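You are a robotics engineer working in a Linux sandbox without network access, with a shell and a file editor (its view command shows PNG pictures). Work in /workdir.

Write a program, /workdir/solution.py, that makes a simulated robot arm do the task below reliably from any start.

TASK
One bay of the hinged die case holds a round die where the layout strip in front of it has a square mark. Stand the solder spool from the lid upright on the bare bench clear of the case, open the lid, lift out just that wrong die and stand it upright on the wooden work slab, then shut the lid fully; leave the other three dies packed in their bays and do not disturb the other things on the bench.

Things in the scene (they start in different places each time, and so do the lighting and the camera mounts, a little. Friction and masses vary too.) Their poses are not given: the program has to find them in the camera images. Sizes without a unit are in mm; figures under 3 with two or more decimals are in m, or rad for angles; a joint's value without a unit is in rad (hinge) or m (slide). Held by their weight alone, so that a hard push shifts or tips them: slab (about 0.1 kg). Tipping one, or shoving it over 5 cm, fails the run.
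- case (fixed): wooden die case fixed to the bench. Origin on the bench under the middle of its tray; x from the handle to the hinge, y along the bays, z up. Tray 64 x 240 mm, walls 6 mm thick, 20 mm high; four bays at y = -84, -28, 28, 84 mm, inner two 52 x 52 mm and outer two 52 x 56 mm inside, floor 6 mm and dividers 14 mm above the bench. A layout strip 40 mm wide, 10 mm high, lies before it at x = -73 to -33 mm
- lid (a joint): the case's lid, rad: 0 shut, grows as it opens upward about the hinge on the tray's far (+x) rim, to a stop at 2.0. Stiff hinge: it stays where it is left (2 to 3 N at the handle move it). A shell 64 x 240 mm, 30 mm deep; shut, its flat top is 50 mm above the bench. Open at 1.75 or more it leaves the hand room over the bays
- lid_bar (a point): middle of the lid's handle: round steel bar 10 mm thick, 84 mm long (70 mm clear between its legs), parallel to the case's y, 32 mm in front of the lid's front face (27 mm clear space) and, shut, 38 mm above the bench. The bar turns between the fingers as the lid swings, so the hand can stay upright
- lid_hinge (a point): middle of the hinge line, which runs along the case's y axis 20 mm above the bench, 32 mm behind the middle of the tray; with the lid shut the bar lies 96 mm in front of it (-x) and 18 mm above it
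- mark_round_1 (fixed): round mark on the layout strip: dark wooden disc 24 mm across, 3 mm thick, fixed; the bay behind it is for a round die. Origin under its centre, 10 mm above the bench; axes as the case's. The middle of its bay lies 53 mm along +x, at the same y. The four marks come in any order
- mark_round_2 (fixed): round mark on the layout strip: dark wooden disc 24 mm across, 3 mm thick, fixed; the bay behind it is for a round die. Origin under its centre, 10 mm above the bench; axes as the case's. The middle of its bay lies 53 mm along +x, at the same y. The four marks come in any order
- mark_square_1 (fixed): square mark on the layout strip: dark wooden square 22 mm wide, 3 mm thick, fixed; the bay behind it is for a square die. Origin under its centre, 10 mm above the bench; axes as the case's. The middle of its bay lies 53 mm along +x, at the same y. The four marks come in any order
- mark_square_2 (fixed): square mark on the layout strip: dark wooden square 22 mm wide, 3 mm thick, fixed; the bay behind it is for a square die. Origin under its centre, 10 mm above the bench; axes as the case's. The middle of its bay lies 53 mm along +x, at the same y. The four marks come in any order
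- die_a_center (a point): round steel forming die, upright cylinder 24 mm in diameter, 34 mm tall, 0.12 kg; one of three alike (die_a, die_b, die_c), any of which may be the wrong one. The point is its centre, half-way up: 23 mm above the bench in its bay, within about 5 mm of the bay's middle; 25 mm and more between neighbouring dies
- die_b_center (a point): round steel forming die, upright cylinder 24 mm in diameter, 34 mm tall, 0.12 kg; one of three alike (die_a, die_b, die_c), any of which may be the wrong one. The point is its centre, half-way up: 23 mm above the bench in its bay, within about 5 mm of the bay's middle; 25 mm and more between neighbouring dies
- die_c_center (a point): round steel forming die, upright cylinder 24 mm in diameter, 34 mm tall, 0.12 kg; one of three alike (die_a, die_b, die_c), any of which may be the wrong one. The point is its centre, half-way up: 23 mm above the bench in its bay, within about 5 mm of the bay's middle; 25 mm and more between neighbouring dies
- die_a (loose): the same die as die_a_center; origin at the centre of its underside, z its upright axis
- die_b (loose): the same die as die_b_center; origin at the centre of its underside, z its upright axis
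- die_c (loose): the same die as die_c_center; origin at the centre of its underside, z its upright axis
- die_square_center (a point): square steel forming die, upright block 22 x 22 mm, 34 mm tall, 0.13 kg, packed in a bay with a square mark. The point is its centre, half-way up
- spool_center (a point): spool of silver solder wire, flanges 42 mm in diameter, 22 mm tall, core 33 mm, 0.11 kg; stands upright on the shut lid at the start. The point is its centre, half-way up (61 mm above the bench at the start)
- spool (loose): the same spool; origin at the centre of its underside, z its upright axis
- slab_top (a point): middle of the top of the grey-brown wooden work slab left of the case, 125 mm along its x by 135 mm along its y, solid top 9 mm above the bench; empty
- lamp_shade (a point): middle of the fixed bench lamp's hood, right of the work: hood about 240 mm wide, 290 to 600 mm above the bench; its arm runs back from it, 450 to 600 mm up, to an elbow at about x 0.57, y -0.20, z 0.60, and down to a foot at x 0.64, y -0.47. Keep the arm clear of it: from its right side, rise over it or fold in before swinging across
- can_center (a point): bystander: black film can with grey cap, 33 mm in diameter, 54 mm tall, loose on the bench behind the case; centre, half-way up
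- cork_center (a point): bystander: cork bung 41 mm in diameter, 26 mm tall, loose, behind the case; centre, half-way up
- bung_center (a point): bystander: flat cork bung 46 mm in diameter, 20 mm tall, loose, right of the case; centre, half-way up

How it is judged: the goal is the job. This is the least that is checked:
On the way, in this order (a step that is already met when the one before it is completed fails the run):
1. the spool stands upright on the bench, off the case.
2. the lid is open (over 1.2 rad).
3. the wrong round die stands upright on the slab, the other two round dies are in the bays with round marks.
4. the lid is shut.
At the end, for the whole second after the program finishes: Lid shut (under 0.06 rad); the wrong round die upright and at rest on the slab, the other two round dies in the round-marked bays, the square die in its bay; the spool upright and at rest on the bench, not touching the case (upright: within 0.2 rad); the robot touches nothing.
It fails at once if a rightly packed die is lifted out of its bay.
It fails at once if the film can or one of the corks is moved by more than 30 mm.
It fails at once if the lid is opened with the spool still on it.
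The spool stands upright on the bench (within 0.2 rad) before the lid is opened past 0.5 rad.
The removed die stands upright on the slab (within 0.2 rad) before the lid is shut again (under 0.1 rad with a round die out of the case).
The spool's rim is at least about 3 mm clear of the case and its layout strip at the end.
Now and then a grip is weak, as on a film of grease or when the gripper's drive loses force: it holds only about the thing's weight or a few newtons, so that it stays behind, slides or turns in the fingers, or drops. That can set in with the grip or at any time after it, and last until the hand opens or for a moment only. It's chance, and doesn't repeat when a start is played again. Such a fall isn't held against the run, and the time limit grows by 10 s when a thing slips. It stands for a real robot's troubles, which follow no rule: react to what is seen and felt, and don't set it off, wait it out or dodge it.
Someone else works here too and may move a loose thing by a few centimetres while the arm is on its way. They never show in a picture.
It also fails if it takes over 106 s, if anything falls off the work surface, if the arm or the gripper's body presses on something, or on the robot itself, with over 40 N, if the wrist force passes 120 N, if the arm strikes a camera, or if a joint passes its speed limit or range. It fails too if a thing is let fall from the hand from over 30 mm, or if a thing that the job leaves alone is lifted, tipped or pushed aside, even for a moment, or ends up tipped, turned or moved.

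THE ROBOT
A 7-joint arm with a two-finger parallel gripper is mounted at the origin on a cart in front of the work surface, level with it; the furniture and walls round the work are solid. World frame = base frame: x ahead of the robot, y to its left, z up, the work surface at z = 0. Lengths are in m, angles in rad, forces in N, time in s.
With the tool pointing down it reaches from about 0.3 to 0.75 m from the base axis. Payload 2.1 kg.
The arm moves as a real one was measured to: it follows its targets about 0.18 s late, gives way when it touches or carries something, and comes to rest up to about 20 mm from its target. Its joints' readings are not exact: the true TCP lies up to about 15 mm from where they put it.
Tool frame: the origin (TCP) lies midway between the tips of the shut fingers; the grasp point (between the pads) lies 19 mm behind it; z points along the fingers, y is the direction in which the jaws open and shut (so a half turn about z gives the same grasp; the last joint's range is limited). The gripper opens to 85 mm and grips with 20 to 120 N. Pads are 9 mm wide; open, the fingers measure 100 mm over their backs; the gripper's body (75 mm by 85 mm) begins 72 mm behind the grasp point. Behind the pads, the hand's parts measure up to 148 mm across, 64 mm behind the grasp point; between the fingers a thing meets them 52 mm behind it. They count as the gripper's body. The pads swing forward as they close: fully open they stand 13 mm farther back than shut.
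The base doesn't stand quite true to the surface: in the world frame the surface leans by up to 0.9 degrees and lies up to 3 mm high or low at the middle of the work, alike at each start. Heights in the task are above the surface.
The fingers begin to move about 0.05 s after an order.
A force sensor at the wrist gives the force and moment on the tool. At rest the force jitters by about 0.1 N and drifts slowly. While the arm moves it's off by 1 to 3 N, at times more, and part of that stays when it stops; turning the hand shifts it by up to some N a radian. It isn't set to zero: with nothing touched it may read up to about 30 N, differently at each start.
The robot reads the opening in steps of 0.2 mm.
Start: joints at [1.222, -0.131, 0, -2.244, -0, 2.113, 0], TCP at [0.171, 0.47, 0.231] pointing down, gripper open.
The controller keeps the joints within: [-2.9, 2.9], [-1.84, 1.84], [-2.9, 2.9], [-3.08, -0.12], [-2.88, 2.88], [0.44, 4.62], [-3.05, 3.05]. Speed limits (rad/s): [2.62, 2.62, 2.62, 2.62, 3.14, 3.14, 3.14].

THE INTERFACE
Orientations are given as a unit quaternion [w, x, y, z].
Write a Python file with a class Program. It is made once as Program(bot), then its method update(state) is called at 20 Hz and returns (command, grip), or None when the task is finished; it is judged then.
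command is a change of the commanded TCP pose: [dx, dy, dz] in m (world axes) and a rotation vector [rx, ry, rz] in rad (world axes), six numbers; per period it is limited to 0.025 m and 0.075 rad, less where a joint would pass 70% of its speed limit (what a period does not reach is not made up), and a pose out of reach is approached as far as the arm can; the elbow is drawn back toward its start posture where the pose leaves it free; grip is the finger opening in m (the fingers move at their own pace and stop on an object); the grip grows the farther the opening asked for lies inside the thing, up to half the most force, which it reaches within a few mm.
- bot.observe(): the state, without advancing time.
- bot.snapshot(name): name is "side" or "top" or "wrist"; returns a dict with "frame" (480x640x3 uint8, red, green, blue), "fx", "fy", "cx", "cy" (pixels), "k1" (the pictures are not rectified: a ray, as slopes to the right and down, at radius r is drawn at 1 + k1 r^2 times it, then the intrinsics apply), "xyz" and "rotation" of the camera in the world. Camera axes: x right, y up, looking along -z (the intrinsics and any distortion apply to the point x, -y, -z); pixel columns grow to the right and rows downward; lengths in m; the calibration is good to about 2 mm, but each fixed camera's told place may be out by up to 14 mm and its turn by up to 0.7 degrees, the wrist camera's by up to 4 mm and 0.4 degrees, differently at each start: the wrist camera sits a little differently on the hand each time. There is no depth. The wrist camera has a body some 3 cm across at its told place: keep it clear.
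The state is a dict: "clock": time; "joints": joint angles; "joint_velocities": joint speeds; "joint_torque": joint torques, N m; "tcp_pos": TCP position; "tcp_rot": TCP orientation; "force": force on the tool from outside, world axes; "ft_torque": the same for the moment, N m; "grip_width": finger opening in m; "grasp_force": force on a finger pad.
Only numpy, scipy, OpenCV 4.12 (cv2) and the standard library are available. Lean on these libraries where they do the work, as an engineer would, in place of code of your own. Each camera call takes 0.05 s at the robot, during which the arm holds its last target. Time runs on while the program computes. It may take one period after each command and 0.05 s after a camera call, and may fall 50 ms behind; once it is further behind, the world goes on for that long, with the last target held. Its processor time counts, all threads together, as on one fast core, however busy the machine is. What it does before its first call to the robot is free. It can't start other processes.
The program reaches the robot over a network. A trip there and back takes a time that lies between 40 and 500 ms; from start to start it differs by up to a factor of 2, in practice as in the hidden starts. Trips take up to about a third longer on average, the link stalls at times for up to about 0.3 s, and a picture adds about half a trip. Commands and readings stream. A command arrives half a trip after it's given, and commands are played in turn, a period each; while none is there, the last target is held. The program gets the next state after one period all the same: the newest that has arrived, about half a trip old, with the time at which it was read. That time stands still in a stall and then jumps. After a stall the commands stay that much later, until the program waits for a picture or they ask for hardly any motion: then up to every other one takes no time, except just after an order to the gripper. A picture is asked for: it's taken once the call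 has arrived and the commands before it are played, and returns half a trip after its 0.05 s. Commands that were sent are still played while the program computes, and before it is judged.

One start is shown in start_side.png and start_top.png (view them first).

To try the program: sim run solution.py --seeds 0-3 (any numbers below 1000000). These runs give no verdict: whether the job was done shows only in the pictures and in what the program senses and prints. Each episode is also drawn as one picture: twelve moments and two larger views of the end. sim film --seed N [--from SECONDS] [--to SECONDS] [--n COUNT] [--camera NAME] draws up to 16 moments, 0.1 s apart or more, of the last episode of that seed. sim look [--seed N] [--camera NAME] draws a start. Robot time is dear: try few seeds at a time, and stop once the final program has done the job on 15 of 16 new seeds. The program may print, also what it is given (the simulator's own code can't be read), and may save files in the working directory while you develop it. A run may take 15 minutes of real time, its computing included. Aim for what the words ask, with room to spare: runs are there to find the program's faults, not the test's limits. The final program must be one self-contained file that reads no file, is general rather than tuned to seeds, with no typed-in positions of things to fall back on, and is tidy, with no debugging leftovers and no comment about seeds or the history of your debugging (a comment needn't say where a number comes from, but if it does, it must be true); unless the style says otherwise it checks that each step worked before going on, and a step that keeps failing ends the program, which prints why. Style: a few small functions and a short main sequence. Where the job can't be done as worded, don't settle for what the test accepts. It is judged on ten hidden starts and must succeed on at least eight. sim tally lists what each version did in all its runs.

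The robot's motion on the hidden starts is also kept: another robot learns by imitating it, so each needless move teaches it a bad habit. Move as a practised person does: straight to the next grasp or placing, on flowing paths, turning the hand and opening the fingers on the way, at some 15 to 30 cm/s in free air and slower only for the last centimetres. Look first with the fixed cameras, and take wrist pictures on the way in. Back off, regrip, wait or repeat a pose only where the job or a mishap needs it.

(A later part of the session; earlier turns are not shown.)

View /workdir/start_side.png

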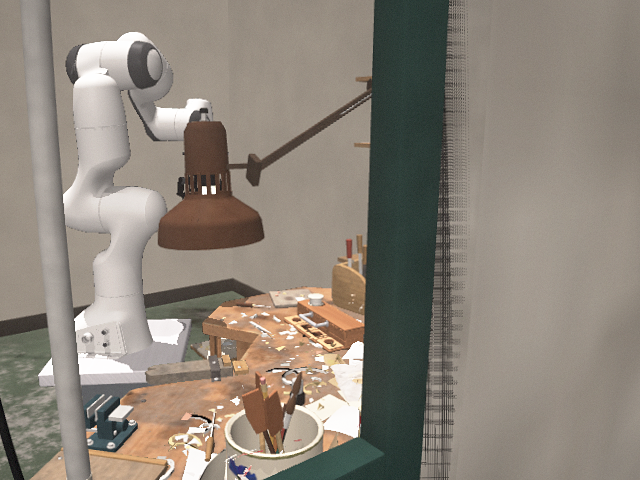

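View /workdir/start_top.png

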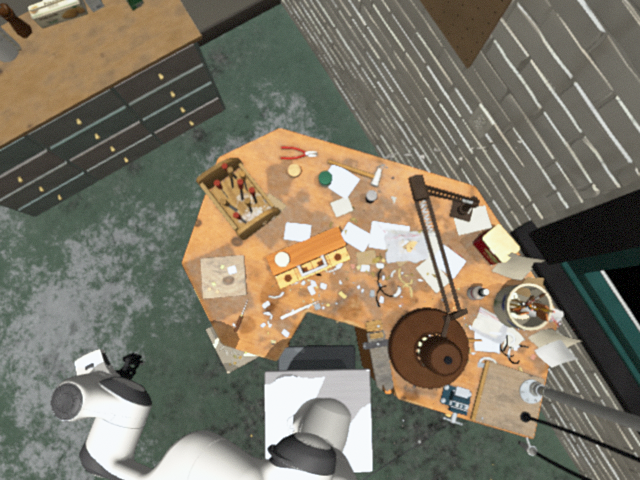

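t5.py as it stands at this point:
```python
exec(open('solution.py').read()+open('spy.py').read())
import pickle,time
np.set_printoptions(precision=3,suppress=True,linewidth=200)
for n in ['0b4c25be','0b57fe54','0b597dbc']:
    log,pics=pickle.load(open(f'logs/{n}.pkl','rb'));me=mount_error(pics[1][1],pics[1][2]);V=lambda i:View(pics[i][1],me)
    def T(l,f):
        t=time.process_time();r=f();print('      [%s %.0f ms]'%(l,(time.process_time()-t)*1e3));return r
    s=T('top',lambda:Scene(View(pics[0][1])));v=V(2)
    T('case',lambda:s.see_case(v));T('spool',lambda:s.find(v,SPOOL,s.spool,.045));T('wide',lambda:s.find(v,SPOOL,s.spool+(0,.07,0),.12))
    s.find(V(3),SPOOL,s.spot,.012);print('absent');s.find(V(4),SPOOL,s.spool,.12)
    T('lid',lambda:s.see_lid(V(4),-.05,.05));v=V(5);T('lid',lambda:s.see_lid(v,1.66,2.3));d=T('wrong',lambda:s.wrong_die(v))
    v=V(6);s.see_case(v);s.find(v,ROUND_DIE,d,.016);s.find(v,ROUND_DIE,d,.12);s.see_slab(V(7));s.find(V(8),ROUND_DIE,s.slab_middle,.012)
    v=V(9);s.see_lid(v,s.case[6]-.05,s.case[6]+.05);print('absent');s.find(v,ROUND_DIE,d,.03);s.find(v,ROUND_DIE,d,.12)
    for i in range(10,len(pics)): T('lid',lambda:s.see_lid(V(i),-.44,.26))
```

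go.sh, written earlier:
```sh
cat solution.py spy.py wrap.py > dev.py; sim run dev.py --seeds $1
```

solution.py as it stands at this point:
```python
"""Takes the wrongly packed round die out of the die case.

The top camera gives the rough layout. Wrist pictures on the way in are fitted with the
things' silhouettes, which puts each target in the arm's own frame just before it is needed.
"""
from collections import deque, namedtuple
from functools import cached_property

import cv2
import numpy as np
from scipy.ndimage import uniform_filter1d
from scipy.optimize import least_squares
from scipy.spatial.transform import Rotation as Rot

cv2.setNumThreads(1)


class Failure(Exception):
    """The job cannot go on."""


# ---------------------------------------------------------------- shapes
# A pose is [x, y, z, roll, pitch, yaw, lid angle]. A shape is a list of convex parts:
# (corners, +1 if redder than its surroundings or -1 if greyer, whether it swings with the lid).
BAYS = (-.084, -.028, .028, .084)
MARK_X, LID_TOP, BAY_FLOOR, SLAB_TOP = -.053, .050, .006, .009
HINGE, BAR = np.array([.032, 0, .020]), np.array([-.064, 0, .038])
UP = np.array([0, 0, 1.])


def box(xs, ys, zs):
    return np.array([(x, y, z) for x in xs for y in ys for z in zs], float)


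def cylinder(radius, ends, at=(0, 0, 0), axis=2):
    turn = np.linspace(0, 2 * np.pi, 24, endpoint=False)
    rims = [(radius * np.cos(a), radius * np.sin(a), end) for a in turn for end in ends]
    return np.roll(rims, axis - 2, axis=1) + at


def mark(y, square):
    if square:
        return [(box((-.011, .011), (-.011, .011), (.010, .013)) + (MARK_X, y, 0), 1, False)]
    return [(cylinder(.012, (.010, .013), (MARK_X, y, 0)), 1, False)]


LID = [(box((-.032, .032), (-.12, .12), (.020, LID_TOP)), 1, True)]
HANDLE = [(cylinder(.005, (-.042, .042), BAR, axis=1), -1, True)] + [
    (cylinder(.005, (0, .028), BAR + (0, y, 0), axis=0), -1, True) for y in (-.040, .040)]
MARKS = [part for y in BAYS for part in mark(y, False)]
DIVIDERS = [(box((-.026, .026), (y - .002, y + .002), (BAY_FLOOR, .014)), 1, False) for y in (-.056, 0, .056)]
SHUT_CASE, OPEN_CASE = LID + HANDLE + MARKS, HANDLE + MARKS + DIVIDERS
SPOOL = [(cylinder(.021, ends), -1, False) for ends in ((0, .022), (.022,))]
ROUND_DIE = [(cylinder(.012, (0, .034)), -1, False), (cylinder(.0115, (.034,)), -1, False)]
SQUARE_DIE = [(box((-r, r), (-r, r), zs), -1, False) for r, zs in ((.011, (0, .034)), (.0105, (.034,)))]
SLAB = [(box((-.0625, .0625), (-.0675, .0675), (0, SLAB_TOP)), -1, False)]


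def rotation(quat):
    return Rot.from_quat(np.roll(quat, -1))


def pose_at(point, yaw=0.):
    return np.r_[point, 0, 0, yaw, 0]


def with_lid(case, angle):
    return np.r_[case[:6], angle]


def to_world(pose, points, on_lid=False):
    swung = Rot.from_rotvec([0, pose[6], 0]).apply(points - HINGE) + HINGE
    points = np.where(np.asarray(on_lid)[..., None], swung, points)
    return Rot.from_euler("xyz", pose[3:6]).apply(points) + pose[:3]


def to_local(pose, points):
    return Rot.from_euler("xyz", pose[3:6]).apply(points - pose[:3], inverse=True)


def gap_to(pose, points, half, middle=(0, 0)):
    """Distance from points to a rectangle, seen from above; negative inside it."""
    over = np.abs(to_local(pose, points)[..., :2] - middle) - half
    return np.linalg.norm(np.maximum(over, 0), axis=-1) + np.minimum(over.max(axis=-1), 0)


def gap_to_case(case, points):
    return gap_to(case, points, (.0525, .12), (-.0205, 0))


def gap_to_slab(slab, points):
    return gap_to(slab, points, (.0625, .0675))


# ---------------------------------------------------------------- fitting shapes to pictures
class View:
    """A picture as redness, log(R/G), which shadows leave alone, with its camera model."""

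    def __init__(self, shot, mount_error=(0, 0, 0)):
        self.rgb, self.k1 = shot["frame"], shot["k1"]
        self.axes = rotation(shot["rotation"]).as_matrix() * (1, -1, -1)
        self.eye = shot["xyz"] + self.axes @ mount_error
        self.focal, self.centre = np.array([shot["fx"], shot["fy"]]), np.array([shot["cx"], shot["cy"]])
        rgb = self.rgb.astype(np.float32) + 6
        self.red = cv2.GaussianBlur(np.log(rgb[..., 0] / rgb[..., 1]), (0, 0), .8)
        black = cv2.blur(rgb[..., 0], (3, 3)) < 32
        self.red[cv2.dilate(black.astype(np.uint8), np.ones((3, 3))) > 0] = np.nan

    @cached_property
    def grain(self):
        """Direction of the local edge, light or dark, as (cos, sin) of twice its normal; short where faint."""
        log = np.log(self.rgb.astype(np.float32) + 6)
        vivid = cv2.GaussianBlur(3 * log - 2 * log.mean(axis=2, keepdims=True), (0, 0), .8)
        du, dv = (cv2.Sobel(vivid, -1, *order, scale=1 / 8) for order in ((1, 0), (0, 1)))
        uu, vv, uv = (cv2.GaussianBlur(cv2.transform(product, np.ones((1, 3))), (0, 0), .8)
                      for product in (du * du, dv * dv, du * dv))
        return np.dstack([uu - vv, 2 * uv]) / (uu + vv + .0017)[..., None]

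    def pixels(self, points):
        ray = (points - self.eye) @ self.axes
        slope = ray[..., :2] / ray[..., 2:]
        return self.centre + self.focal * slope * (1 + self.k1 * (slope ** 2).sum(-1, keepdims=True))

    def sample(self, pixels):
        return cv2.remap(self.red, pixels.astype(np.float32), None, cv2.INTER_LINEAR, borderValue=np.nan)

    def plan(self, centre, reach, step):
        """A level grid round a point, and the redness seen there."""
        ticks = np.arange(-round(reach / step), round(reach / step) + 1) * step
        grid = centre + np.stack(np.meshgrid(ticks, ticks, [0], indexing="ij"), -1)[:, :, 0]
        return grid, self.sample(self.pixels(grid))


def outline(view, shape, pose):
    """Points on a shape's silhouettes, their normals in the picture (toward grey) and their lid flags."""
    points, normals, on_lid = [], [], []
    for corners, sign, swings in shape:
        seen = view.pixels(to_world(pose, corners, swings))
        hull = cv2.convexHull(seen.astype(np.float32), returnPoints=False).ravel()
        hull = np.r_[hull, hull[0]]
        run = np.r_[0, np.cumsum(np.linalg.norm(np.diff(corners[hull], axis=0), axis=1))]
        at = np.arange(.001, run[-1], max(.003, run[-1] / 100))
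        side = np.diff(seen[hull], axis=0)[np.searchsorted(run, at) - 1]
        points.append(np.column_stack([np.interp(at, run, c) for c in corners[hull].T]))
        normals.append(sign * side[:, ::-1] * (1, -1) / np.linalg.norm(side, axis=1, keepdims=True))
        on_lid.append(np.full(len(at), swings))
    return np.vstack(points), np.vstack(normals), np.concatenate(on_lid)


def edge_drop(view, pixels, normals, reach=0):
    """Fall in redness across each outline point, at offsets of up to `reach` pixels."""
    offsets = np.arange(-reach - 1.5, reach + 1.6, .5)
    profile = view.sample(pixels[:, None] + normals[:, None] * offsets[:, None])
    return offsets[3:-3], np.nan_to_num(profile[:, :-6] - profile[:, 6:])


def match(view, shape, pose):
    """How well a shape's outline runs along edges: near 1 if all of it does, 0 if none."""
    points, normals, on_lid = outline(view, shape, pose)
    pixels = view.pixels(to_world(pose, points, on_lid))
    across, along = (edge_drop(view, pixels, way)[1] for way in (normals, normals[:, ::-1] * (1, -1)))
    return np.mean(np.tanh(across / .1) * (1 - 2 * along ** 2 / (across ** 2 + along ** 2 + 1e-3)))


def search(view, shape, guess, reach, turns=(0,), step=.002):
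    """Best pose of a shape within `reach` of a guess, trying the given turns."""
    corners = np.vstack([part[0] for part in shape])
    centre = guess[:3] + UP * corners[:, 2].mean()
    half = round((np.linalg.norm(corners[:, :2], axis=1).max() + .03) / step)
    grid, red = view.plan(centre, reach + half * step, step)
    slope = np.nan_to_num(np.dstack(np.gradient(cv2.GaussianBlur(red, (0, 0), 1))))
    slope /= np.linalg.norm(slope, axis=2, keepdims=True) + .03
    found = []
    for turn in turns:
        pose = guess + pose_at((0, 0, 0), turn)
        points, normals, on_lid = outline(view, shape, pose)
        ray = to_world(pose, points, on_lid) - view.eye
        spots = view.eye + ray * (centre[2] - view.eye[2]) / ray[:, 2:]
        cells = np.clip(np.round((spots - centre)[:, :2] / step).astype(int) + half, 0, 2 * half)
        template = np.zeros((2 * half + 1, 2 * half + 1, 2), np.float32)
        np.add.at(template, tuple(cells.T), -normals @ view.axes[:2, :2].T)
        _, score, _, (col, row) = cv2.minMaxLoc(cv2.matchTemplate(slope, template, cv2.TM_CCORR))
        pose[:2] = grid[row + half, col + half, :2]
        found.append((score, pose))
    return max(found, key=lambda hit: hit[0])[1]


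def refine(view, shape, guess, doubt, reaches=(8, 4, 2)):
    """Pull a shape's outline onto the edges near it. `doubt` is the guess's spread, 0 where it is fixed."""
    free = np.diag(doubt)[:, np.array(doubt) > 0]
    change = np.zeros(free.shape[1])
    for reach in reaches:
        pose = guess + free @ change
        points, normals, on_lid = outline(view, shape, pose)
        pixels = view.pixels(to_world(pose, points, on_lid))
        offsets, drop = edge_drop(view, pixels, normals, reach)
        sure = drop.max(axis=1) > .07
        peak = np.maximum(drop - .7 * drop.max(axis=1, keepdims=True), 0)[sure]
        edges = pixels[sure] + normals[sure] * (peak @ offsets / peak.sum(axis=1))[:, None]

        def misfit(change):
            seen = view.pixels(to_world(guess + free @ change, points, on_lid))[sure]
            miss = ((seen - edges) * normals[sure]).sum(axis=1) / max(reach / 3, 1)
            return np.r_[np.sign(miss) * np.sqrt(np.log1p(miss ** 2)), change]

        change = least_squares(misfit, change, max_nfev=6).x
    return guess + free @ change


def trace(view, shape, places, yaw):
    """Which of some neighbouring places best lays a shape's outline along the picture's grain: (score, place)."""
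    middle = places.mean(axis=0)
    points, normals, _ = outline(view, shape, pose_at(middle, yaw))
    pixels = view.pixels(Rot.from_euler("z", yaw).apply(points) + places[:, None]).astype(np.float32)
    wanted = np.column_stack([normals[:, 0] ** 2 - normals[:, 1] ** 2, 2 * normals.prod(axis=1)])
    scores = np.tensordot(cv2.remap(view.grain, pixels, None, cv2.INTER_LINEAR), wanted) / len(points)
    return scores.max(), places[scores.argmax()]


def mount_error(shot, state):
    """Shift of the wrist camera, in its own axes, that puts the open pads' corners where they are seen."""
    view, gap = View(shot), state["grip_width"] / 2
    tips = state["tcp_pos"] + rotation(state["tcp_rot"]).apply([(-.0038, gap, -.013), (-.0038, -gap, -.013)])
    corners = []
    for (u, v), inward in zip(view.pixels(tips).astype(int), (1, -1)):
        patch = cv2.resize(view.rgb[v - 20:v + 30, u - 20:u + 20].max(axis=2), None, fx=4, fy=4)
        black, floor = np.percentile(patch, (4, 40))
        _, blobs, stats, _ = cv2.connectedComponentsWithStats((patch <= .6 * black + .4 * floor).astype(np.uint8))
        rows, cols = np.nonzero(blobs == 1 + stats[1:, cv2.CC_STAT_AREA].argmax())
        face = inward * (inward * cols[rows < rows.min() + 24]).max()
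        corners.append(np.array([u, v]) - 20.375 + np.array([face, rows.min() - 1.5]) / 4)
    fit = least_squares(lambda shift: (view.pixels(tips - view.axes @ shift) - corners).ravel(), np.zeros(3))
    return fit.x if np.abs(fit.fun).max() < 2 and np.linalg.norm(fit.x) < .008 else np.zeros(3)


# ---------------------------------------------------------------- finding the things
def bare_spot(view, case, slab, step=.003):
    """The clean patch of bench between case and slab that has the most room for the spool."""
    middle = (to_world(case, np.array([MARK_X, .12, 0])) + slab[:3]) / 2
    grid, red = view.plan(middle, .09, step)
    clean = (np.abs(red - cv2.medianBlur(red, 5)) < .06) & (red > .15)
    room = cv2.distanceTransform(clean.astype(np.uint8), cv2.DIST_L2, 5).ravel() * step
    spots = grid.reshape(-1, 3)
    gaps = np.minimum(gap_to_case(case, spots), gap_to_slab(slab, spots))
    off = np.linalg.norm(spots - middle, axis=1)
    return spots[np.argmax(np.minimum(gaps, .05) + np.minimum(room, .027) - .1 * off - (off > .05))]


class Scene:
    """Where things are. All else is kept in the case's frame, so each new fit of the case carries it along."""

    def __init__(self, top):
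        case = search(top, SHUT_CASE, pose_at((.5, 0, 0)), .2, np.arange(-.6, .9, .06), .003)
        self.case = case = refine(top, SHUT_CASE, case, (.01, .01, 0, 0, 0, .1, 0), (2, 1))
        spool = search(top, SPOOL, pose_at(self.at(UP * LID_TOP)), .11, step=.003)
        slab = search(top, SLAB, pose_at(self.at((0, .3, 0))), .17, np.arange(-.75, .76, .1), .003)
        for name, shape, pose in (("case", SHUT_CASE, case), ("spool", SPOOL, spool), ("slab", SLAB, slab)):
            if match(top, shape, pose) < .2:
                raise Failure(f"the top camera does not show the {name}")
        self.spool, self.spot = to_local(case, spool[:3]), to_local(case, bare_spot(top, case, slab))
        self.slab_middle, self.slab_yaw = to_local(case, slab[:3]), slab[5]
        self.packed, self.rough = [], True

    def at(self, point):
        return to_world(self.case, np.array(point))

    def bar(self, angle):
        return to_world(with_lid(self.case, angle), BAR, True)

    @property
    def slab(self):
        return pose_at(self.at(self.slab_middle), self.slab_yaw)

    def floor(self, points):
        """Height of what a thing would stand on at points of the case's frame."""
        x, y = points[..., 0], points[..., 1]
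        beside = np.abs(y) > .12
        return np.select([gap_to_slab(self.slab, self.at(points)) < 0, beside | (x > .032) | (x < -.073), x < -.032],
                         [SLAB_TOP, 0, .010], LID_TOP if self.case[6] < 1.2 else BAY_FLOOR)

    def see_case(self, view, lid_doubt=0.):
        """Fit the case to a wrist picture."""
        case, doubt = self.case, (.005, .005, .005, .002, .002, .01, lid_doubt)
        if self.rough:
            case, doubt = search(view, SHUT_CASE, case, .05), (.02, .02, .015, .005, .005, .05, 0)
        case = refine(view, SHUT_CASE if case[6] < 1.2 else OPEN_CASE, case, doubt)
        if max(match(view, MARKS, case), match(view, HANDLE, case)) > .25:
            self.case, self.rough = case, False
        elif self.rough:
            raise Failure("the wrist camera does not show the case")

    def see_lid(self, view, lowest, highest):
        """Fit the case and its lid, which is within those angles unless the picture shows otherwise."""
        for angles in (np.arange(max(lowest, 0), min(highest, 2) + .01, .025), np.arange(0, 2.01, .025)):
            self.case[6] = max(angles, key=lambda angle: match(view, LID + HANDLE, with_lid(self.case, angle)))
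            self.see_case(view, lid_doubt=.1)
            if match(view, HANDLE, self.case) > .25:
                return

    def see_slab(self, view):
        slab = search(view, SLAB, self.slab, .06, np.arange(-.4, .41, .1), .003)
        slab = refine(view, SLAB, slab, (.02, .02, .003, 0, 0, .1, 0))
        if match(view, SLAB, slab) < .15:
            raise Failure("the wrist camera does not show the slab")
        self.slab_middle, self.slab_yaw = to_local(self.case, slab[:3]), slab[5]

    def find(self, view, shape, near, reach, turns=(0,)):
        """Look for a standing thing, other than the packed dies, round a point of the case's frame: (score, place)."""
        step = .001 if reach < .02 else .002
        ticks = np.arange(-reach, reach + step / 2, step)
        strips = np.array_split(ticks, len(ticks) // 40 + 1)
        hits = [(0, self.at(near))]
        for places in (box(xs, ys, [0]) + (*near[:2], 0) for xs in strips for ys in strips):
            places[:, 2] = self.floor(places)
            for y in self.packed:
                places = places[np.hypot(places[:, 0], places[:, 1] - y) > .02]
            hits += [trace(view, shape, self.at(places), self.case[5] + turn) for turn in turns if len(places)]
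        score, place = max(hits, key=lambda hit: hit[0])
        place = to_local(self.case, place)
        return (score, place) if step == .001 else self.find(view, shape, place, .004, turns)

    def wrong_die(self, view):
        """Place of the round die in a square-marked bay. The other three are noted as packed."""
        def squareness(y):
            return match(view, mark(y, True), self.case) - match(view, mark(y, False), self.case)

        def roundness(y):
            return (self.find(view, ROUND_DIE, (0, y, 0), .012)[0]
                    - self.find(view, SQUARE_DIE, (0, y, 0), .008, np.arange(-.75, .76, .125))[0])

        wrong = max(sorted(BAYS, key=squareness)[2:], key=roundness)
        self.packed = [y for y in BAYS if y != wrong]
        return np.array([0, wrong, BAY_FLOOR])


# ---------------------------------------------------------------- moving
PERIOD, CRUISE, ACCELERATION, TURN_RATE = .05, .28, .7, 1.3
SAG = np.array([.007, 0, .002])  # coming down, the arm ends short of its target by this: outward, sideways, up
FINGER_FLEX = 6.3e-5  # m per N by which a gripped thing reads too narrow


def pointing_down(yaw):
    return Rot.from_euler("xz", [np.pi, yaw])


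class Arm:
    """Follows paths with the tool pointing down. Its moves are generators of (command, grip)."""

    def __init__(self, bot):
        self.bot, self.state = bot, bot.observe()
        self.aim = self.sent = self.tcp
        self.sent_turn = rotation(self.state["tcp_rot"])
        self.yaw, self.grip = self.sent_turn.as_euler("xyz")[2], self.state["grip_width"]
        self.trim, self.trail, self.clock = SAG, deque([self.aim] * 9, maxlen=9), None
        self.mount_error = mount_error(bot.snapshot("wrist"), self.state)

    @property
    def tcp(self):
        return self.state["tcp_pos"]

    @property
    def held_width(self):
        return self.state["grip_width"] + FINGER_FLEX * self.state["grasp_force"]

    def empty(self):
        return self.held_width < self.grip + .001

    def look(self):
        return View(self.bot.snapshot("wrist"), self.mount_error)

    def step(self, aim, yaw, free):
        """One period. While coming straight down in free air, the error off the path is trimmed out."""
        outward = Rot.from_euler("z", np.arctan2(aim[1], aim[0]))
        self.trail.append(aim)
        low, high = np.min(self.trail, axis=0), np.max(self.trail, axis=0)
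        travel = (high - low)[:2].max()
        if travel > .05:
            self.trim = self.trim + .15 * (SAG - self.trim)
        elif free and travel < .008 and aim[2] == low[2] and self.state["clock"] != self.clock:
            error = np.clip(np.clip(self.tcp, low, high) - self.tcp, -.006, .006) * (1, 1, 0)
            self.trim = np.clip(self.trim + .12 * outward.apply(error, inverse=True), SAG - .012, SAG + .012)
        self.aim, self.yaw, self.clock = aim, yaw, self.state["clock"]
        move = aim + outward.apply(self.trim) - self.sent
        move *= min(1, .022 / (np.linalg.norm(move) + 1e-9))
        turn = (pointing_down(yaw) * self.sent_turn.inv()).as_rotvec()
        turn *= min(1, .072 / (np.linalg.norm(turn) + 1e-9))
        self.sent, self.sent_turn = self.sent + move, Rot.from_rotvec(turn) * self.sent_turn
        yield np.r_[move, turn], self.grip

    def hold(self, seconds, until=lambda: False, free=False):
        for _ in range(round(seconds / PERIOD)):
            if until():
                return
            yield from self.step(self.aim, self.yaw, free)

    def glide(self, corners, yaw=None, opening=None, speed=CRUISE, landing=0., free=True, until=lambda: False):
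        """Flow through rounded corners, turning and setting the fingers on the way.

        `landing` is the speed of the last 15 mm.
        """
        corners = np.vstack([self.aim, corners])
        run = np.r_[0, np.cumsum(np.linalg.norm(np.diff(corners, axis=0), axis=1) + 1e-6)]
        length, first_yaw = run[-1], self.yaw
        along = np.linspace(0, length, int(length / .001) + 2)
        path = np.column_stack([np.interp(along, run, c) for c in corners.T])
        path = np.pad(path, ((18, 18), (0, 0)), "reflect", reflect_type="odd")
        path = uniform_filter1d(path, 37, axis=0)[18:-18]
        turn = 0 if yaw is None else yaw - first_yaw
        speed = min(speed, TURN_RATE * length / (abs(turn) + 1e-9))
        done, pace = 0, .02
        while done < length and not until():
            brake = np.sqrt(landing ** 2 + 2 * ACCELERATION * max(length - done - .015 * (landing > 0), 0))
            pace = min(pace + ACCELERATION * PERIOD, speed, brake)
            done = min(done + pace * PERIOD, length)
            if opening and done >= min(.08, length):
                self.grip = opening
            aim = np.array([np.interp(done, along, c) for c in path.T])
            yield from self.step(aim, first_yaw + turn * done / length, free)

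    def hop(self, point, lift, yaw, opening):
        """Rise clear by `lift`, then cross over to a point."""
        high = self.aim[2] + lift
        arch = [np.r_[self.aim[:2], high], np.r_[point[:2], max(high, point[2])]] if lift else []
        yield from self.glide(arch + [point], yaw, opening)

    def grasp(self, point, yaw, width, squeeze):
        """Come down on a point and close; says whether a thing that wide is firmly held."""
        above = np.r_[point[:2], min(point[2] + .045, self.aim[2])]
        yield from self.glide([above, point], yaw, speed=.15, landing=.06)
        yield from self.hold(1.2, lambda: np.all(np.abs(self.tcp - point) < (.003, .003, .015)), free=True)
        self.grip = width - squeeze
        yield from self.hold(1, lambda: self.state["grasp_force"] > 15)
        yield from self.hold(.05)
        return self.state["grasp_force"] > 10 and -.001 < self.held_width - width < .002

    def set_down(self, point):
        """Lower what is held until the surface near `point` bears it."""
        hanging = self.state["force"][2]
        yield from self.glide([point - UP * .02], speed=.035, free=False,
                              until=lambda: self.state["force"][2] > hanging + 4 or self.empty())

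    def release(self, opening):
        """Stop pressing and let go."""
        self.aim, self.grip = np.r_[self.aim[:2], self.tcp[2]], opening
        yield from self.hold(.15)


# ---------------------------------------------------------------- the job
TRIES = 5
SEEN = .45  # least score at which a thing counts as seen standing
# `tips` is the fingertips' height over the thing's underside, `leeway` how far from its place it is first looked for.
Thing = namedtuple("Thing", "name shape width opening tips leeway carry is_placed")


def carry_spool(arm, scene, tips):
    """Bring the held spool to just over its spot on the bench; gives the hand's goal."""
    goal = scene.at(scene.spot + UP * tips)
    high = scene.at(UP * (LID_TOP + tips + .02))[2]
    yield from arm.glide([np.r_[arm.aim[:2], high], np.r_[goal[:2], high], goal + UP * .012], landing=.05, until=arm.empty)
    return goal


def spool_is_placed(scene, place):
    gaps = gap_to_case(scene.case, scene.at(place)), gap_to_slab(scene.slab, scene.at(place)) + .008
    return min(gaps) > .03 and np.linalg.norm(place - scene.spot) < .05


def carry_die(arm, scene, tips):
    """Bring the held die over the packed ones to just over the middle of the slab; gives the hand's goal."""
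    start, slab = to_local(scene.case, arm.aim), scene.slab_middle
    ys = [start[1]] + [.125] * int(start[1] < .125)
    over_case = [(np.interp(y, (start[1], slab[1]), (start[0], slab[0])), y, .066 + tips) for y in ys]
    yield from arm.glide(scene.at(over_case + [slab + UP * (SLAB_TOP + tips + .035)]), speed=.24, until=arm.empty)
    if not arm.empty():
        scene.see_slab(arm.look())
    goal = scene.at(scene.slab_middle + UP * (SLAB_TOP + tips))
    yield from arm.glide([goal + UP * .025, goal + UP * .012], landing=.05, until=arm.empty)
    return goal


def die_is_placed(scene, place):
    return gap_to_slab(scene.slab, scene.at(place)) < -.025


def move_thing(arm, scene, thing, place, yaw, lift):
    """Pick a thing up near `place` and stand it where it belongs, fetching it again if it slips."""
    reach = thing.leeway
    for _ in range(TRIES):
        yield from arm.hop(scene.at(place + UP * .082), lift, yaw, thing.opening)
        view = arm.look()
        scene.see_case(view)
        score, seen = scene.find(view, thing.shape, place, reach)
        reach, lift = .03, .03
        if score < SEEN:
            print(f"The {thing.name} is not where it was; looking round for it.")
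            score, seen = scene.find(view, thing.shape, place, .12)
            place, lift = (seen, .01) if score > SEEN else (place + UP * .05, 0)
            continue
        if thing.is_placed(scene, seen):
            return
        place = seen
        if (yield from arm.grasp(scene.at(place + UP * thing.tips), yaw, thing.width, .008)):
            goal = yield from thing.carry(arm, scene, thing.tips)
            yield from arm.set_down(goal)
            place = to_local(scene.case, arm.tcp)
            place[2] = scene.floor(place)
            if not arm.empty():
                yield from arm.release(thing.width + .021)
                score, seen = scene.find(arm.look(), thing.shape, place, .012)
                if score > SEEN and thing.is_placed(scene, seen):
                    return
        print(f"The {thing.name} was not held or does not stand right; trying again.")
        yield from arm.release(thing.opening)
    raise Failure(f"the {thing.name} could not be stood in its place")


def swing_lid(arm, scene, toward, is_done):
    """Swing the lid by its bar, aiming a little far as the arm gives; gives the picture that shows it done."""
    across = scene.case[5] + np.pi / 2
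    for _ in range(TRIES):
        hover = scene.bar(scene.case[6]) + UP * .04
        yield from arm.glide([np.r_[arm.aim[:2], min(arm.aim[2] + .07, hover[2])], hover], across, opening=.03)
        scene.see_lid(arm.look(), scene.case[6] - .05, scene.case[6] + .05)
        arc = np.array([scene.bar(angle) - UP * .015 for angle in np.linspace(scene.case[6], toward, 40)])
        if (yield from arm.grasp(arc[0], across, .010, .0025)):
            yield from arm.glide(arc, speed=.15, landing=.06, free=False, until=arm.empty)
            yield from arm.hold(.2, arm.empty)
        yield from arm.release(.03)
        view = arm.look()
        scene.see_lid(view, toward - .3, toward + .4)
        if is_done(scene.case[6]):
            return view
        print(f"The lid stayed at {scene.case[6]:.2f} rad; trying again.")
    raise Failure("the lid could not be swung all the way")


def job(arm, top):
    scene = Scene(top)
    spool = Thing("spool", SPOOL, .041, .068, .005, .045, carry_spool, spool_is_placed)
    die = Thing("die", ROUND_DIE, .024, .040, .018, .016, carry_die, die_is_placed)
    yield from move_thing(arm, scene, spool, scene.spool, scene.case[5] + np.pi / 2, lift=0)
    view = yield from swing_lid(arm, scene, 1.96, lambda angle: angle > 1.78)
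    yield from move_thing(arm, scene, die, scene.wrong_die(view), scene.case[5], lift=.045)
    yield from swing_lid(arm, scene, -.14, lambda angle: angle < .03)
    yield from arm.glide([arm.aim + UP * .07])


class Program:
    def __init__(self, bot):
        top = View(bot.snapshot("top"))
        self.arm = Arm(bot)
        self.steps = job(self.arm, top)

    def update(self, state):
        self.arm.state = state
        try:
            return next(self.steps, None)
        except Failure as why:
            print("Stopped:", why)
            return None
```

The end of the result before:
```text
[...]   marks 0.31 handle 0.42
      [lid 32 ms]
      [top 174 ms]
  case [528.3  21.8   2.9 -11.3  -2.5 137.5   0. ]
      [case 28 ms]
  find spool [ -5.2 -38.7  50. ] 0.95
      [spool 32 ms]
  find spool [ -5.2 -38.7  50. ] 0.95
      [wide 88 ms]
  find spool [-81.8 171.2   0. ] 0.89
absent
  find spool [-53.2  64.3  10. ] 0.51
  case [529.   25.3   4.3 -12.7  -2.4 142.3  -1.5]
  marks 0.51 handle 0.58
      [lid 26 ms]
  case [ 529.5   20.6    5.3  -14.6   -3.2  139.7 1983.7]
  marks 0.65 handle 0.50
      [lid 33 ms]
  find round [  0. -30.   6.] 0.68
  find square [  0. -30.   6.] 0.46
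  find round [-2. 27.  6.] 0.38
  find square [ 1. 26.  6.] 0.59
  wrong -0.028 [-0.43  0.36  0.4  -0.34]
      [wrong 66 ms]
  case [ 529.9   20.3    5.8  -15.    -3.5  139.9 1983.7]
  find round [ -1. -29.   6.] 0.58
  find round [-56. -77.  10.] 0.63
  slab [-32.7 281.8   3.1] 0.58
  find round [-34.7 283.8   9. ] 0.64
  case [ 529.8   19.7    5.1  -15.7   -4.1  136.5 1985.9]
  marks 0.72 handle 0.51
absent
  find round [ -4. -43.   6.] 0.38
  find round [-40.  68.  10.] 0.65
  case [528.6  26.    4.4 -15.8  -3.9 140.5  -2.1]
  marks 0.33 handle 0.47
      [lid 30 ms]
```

```bash
cd /workdir; python3 - <<'E'
s=open('solution.py').read()
def rep(a,b):
    global s
    assert a in s,a
    s=s.replace(a,b)
def between(a,b,new):
    global s
    i=s.index(a);j=s.index(b,i);s=s[:i]+new+s[j:]
between("def trace(","def mount_error",'''def trace(view, shape, places, yaw):
    """Which of some neighbouring places best shows a grey thing with that outline: (score, place)."""
    points, normals, _ = outline(view, shape, pose_at(places.mean(axis=0), yaw))

    def under(image, points):
        pixels = view.pixels(Rot.from_euler("z", yaw).apply(points) + places[:, None])
        return cv2.remap(image, pixels.astype(np.float32), None, cv2.INTER_LINEAR)

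    wanted = np.column_stack([normals[:, 0] ** 2 - normals[:, 1] ** 2, 2 * normals.prod(axis=1)])
    scores = np.tensordot(under(view.grain, points), wanted) / len(points)
    scores *= under(view.grey, points[::3] * (.7, .7, 1)).mean(axis=1) ** 2
    return scores.max(), places[scores.argmax()]


''')
rep('''    def pixels(self''','''    @cached_property
    def grey(self):
        """1 where the picture has little colour, else 0."""
        return (cv2.cvtColor(cv2.blur(self.rgb, (3, 3)), cv2.COLOR_RGB2HSV)[..., 1] < 75).astype(np.float32)

    def pixels(self''')
rep("(.02, .02, .003, 0, 0, .1, 0)","(.02, .02, .005, 0, 0, .1, 0)")
rep("[SLAB_TOP, 0, .010]","[self.slab_middle[2] + SLAB_TOP, 0, .010]")
between("    def hop(","    def grasp(",'''    def hop(self, point, clear, yaw, opening):
        """Cross over to a point, first rising to its height or to `clear`."""
        high = max(point[2], clear)
        arch = [np.r_[self.aim[:2], high], np.r_[point[:2], high]] if self.aim[2] < high - .005 else []
        yield from self.glide(arch + [point], yaw, opening)

''')
between("    goal = scene.at(scene.spot","    return goal",'''    start, goal = to_local(scene.case, arm.aim), scene.at(scene.spot + UP * tips)
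    over_lid = [start[:2]] + [(start[0], .12)] * int(start[1] < .1) + [scene.spot[:2]]
    corners = [scene.at((x, y, LID_TOP + tips + .02)) for x, y in over_lid]
    yield from arm.glide(corners + [goal + UP * .012], speed=.24, landing=.05, until=arm.empty)
''')
rep("place, yaw, lift):","place, yaw, clear=0.):")
rep(".082), lift, yaw",".082), clear, yaw")
rep("reach, lift = .03, .03","reach, clear = .03, 0.")
rep('''            place, lift = (seen, .01) if score > SEEN else (place + UP * .05, 0)
''','''            if score < SEEN and place[2] == SURVEY:
                raise Failure(f"the {thing.name} is lost or has fallen over")
            place = seen if score > SEEN else np.r_[place[:2], SURVEY]
''')
rep("# `tips` is","SURVEY = .08  # how much higher than usual over the bench a lost thing is looked for\n# `tips` is")
rep(", lift=0)",")");rep("lift=.045)","clear=arm.aim[2] + .045)")
open('solution.py','w').write(s)
E
python3 t5.py | grep -E "find|absent|wrong"
```

```text
  find spool [-5.6 34.2 50. ] 0.92
  find spool [-5.6 34.2 50. ] 0.92
  find spool [-27.2 194.1  -0. ] 0.92
absent
  find spool [65.4 50.2 -0. ] 0.21
  find round [  0. -86.   6.] 0.78
  find square [ -3. -86.   6.] 0.56
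  find round [ 3. 89.  6.] 0.19
  find square [ 7. 91.  6.] 0.18
  wrong -0.084 [ 0.27 -0.29 -0.31  0.29]
      [wrong 75 ms]
  find round [ -2. -86.   6.] 0.69
  find round [ -2. -86.   6.] 0.69
  find round [  4.7 317.3  12.5] 0.71
absent
  find round [ -6. -67.   6.] 0.52
  find round [ 18. -16.   6.] 0.28
  find spool [ 3.7 -7.3 50. ] 0.92
  find spool [ 3.7 -7.3 50. ] 0.92
  find spool [-63.6 174.2  -0. ] 0.90
absent
  find spool [ 1.7 70.7 50. ] 0.18
  find round [ -1. -27.   6.] 0.50
  find square [ -2. -29.   6.] 0.76
  find round [ 1. 25.  6.] 0.75
  find square [-1. 26.  6.] 0.50
  wrong 0.028 [-0.35  0.35  0.37 -0.32]
      [wrong 82 ms]
  find round [-0. 25.  6.] 0.68
  find round [ 0. 25.  6.] 0.67
  find round [-62.6 300.5  11.3] 0.75
absent
  find round [-9. 30.  6.] 0.38
  find round [16. 10.  6.] 0.37
  find spool [ -5.2 -38.7  50. ] 0.95
  find spool [ -5.2 -38.7  50. ] 0.95
  find spool [-81.8 171.2   0. ] 0.89
absent
  find spool [-3.2 80.3 50. ] 0.17
  find round [  0. -30.   6.] 0.68
  find square [  0. -30.   6.] 0.46
  find round [-2. 27.  6.] 0.38
  find square [ 1. 26.  6.] 0.59
  wrong -0.028 [-0.43  0.36  0.4  -0.34]
      [wrong 73 ms]
  find round [ -1. -29.   6.] 0.58
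  find round [ -1. -29.   6.] 0.58
  find round [-35.7 283.8  12.2] 0.58
absent
  find round [ -4. -43.   6.] 0.38
  find round [  17. -101.    6.] 0.23
```

```bash
cd /workdir; python3 - <<'E'
s=open('solution.py').read()
def between(a,b,new):
    global s
    i=s.index(a);j=s.index(b,i);s=s[:i]+new+s[j:]
between("        reach, clear = .03, 0.","        if (yield from arm.grasp(scene.at(place",'''        reach, clear = .12, 0.
        if score < SEEN:
            if place[2] == SURVEY:
                raise Failure(f"the {thing.name} is lost or has fallen over")
            place = np.r_[place[:2], SURVEY]
            continue
        if thing.is_placed(scene, seen):
            return
        far, place = np.linalg.norm(seen - place) > .065, seen
        if far:
            continue
''')
s=s.replace("TRIES = 5","TRIES = 6")
open('solution.py','w').write(s)
E
sh go.sh 8-13 | grep -v "  case"
```

```text
seed 8: ran (27.25 s, 0.36 s of it while the program computed)
  peaks (forces smoothed over 0.04 s; joint_speed as a share of its limit): {'wrist_N': 16.07, 'joint_speed': 0.52}; upsets: ['slab was moved 16 mm at 5.8 s']
  printed:
      find spool [-0.  74.2 50. ] 0.93
    4.9 GRASP True [ 2.  -0.3  0.5] w 41.0 f 60 trim [ 8.7 -1.4  2. ]
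    7.1 DOWN [ 0.9 -0.4  0. ] 40.8
      find spool [-52.2 192.9  -0. ] 0.93
      marks 0.39 handle 0.53
    10.3 GRASP True [-0.4 -0.7  1.1] w 9.5 f 25 trim [ 0.6 -1.4  2. ]
      marks 0.69 handle 0.46
      find round [-1. 80.  6.] 0.24
      find square [-4. 88.  6.] 0.29
      find round [-1. 29.  6.] 0.69
      find square [ 0. 29.  6.] 0.43
      wrong 0.028 [-0.43 -0.47  0.43  0.35]
      find round [-2. 29.  6.] 0.60
    15.6 GRASP True [-0.4 -1.1  2.8] w 23.7 f 61 trim [ 0.7 -1.   2. ]
      slab [-46.6 327.6   1. ] 0.39
    19.1 DOWN [-2.3  1.8  3.9] 23.8
      find round [-45.8 330.5  10. ] 0.70
      marks 0.74 handle 0.46
    22.9 GRASP True [ 1.6 -0.6 -1.9] w 9.7 f 26 trim [3.8 0.2 2. ]
      marks 0.35 handle 0.55
    log /workdir/logs/0b598df8.pkl t 25.7583
seed 9: ran (26.59 s, 0.38 s of it while the program computed)
  peaks (forces smoothed over 0.04 s; joint_speed as a share of its limit): {'wrist_N': 14.8, 'joint_speed': 0.53}; upsets: ['slab was moved 22 mm at 6.0 s']
  printed:
      find spool [ -4.8 -19.9  50. ] 0.92
    4.7 GRASP True [2.3 1.1 0.9] w 41.0 f 60 trim [4.6 0.4 2. ]
    7.2 DOWN [1.  1.2 2.2] 41.0
      find spool [-32.2 225.7  -0. ] 0.89
      marks 0.33 handle 0.56
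    10.3 GRASP True [-0.4  0.8  0.4] w 9.7 f 26 trim [ 7.  -0.9  2. ]
      marks 0.47 handle 0.45
      find round [ -1. -83.   6.] 0.72
      find square [ -3. -82.   6.] 0.47
      find round [ -5. -22.   6.] 0.46
      find square [ -2. -30.   6.] 0.77
      wrong -0.084 [ 0.23  0.29 -0.25 -0.2 ]
      find round [ -2. -83.   6.] 0.67
    15.2 GRASP True [-0.6  0.5  0.9] w 24.1 f 62 trim [1.5 0.9 2. ]
      slab [-19.3 331.2   6.8] 0.46
    18.9 DOWN [ 3.2  6.4 -0.1] 24.1
      find round [-10.2 337.3  15.8] 0.71
      marks 0.52 handle 0.48
    22.4 GRASP True [ 0.8  0.6 -2.1] w 9.7 f 26 trim [6.7 1.5 2. ]
      marks 0.20 handle 0.52
    log /workdir/logs/0b5f25a7.pkl t 25.1833
seed 10: ran (25.51 s, 0.38 s of it while the program computed)
  peaks (forces smoothed over 0.04 s; joint_speed as a share of its limit): {'wrist_N': 17.0, 'joint_speed': 0.52}
  printed:
      find spool [ 1.8 57.3 50. ] 0.92
    4.5 GRASP True [2.5 2.1 1.6] w 41.0 f 60 trim [9.7 0.5 2. ]
    6.7 DOWN [ 1.4 -0.4  0.9] 41.0
      find spool [-70.6 199.6   0. ] 0.91
      marks 0.41 handle 0.59
    9.7 GRASP True [-0.8 -0.5  0.2] w 9.7 f 25 trim [ 5.8 -1.1  2. ]
      marks 0.59 handle 0.48
      find round [ -4. -87.   6.] 0.52
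      find square [ -3. -86.   6.] 0.77
      find round [ -2. -30.   6.] 0.71
      find square [ -3. -23.   6.] 0.45
      wrong -0.028 [ 0.25  0.32 -0.39 -0.32]
      find round [ -3. -29.   6.] 0.69
    14.5 GRASP True [-1.4 -0.5  1.1] w 24.1 f 62 trim [ 1.3 -0.   2. ]
      slab [-81.1 326.8   2.4] 0.45
    17.9 DOWN [-2.3  1.8  1.6] 24.1
      find round [-81.2 329.8  11.4] 0.71
      marks 0.66 handle 0.54
    21.4 GRASP True [ 1.3  0.3 -2.1] w 9.7 f 25 trim [5.9 1.2 2. ]
      marks 0.23 handle 0.55
    log /workdir/logs/0b6952a4.pkl t 24.1
seed 11: ran (25.32 s, 0.38 s of it while the program computed)
  peaks (forces smoothed over 0.04 s; joint_speed as a share of its limit): {'wrist_N': 16.16, 'joint_speed': 0.53}
  printed:
      find spool [ -3.6 -79.9  50. ] 0.92
    4.8 GRASP True [ 3.7 -0.1  2. ] w 42.3 f 75 trim [10.8 -1.6  2. ]
    7.4 DOWN [1.4 2.4 3.8] 42.1
      find spool [-53.4 195.5   0. ] 0.87
      marks 0.29 handle 0.59
    10.2 GRASP True [-0.6 -0.2  1.2] w 9.7 f 25 trim [ 1.5 -1.1  2. ]
      marks 0.58 handle 0.44
      find round [ -1. -28.   6.] 0.49
      find square [ -1. -29.   6.] 0.66
      find round [-1. 85.  6.] 0.33
      find square [ 1. 80.  6.] 0.23
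      wrong 0.084 [-0.27  0.34 -0.37  0.36]
      find round [ 0. 84.  6.] 0.72
    15.0 GRASP True [ 0.1 -3.7  1.1] w 24.3 f 62 trim [ 1.3 -4.9  2. ]
      slab [-60.7 313.3   7.1] 0.39
    17.8 DOWN [-2.6  0.6 -3.4] 24.3
      find round [-65.3 316.1  16.1] 0.67
      marks 0.48 handle 0.43
    21.2 GRASP True [-0.2  0.1 -2. ] w 9.8 f 27 trim [6.3 1.  2. ]
      marks 0.29 handle 0.58
    log /workdir/logs/0b2b5334.pkl t 23.9333
seed 12: ran (26.73 s, 0.34 s of it while the program computed)
  peaks (forces smoothed over 0.04 s; joint_speed as a share of its limit): {'wrist_N': 15.61, 'joint_speed': 0.54}
  printed:
      find spool [  0.8 -26.6  50. ] 0.94
    4.7 GRASP True [0.8 1.3 0.3] w 41.2 f 60 trim [8.5 0.1 2. ]
    7.3 DOWN [1.  1.3 0.6] 41.0
      find spool [  0.4 230.8  -0. ] 0.94
      marks 0.45 handle 0.57
    10.5 GRASP True [-0.3 -0.6  0.5] w 9.7 f 25 trim [ 4.  -1.4  2. ]
      marks 0.61 handle 0.40
      find round [  3. -29.   6.] 0.76
      find square [  3. -29.   6.] 0.48
      find round [-5. 25.  6.] 0.47
      find square [-3. 26.  6.] 0.77
      wrong -0.028 [-0.35  0.34  0.36 -0.31]
      find round [  1. -29.   6.] 0.71
    15.6 GRASP True [-0.2 -0.5  0.8] w 24.1 f 62 trim [2.7 0.  2. ]
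      slab [ 58.1 344.2   4.2] 0.39
    19.0 DOWN [-2.7  1.8  2. ] 24.1
      find round [ 59.3 347.8  13.2] 0.72
      marks 0.67 handle 0.41
    22.6 GRASP True [ 1.9  0.5 -2.1] w 9.7 f 26 trim [5.3 2.  2. ]
      marks 0.33 handle 0.56
    log /workdir/logs/0b5587b5.pkl t 25.3
seed 13: ran (29.57 s, 0.53 s of it while the program computed)
  peaks (forces smoothed over 0.04 s; joint_speed as a share of its limit): {'wrist_N': 13.71, 'joint_speed': 0.53}; upsets: ['slab was moved 32 mm at 1.5 s']
  printed:
      find spool [  4.  -17.2  50. ] 0.94
    4.6 GRASP True [2.7 1.6 0.8] w 41.2 f 60 trim [5.  0.7 2. ]
    5.3 DOWN [ 110.2 -180.6   67.1] 33.1
    The spool was not held or does not stand right; trying again.
      find spool [ 19.7 -17.5  50. ] 0.96
    8.3 GRASP True [4.7 0.6 2.5] w 40.8 f 60 trim [11.9  0.   2. ]
    10.8 DOWN [0.1 2.  4.5] 40.8
      find spool [-16.3 231.6   0. ] 0.81
      marks 0.46 handle 0.56
    13.9 GRASP True [-0.7  1.2  0.1] w 9.7 f 25 trim [ 6.8 -0.   2. ]
      marks 0.56 handle 0.49
      find round [  1. -24.   6.] 0.47
      find square [  1. -27.   6.] 0.73
      find round [ 0. 29.  6.] 0.65
      find square [-2. 28.  6.] 0.40
      wrong 0.028 [-0.38  0.35  0.36 -0.24]
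      find round [-1. 30.  6.] 0.64
    18.7 GRASP True [-1.5  0.2  1. ] w 24.1 f 61 trim [1.1 0.8 2. ]
      slab [ -6.1 325.9   4.8] 0.62
    21.8 DOWN [3.1 5.7 6.8] 23.4
      find round [  3.8 330.8  13.8] 0.62
      marks 0.65 handle 0.50
    25.5 GRASP True [ 1.2 -0.1 -1.7] w 9.7 f 26 trim [4.9 0.3 2. ]
      marks 0.35 handle 0.58
    log /workdir/logs/0b588452.pkl t 28.175
seed 8 drawn, picture: /workdir/pics/film_16_8.png
seed 9 drawn, picture: /workdir/pics/film_16_9.png
seed 10 drawn, picture: /workdir/pics/film_16_10.png
seed 11 drawn, picture: /workdir/pics/film_16_11.png
seed 12 drawn, picture: /workdir/pics/film_16_12.png
seed 13 drawn, picture: /workdir/pics/film_16_13.png
6 run
```

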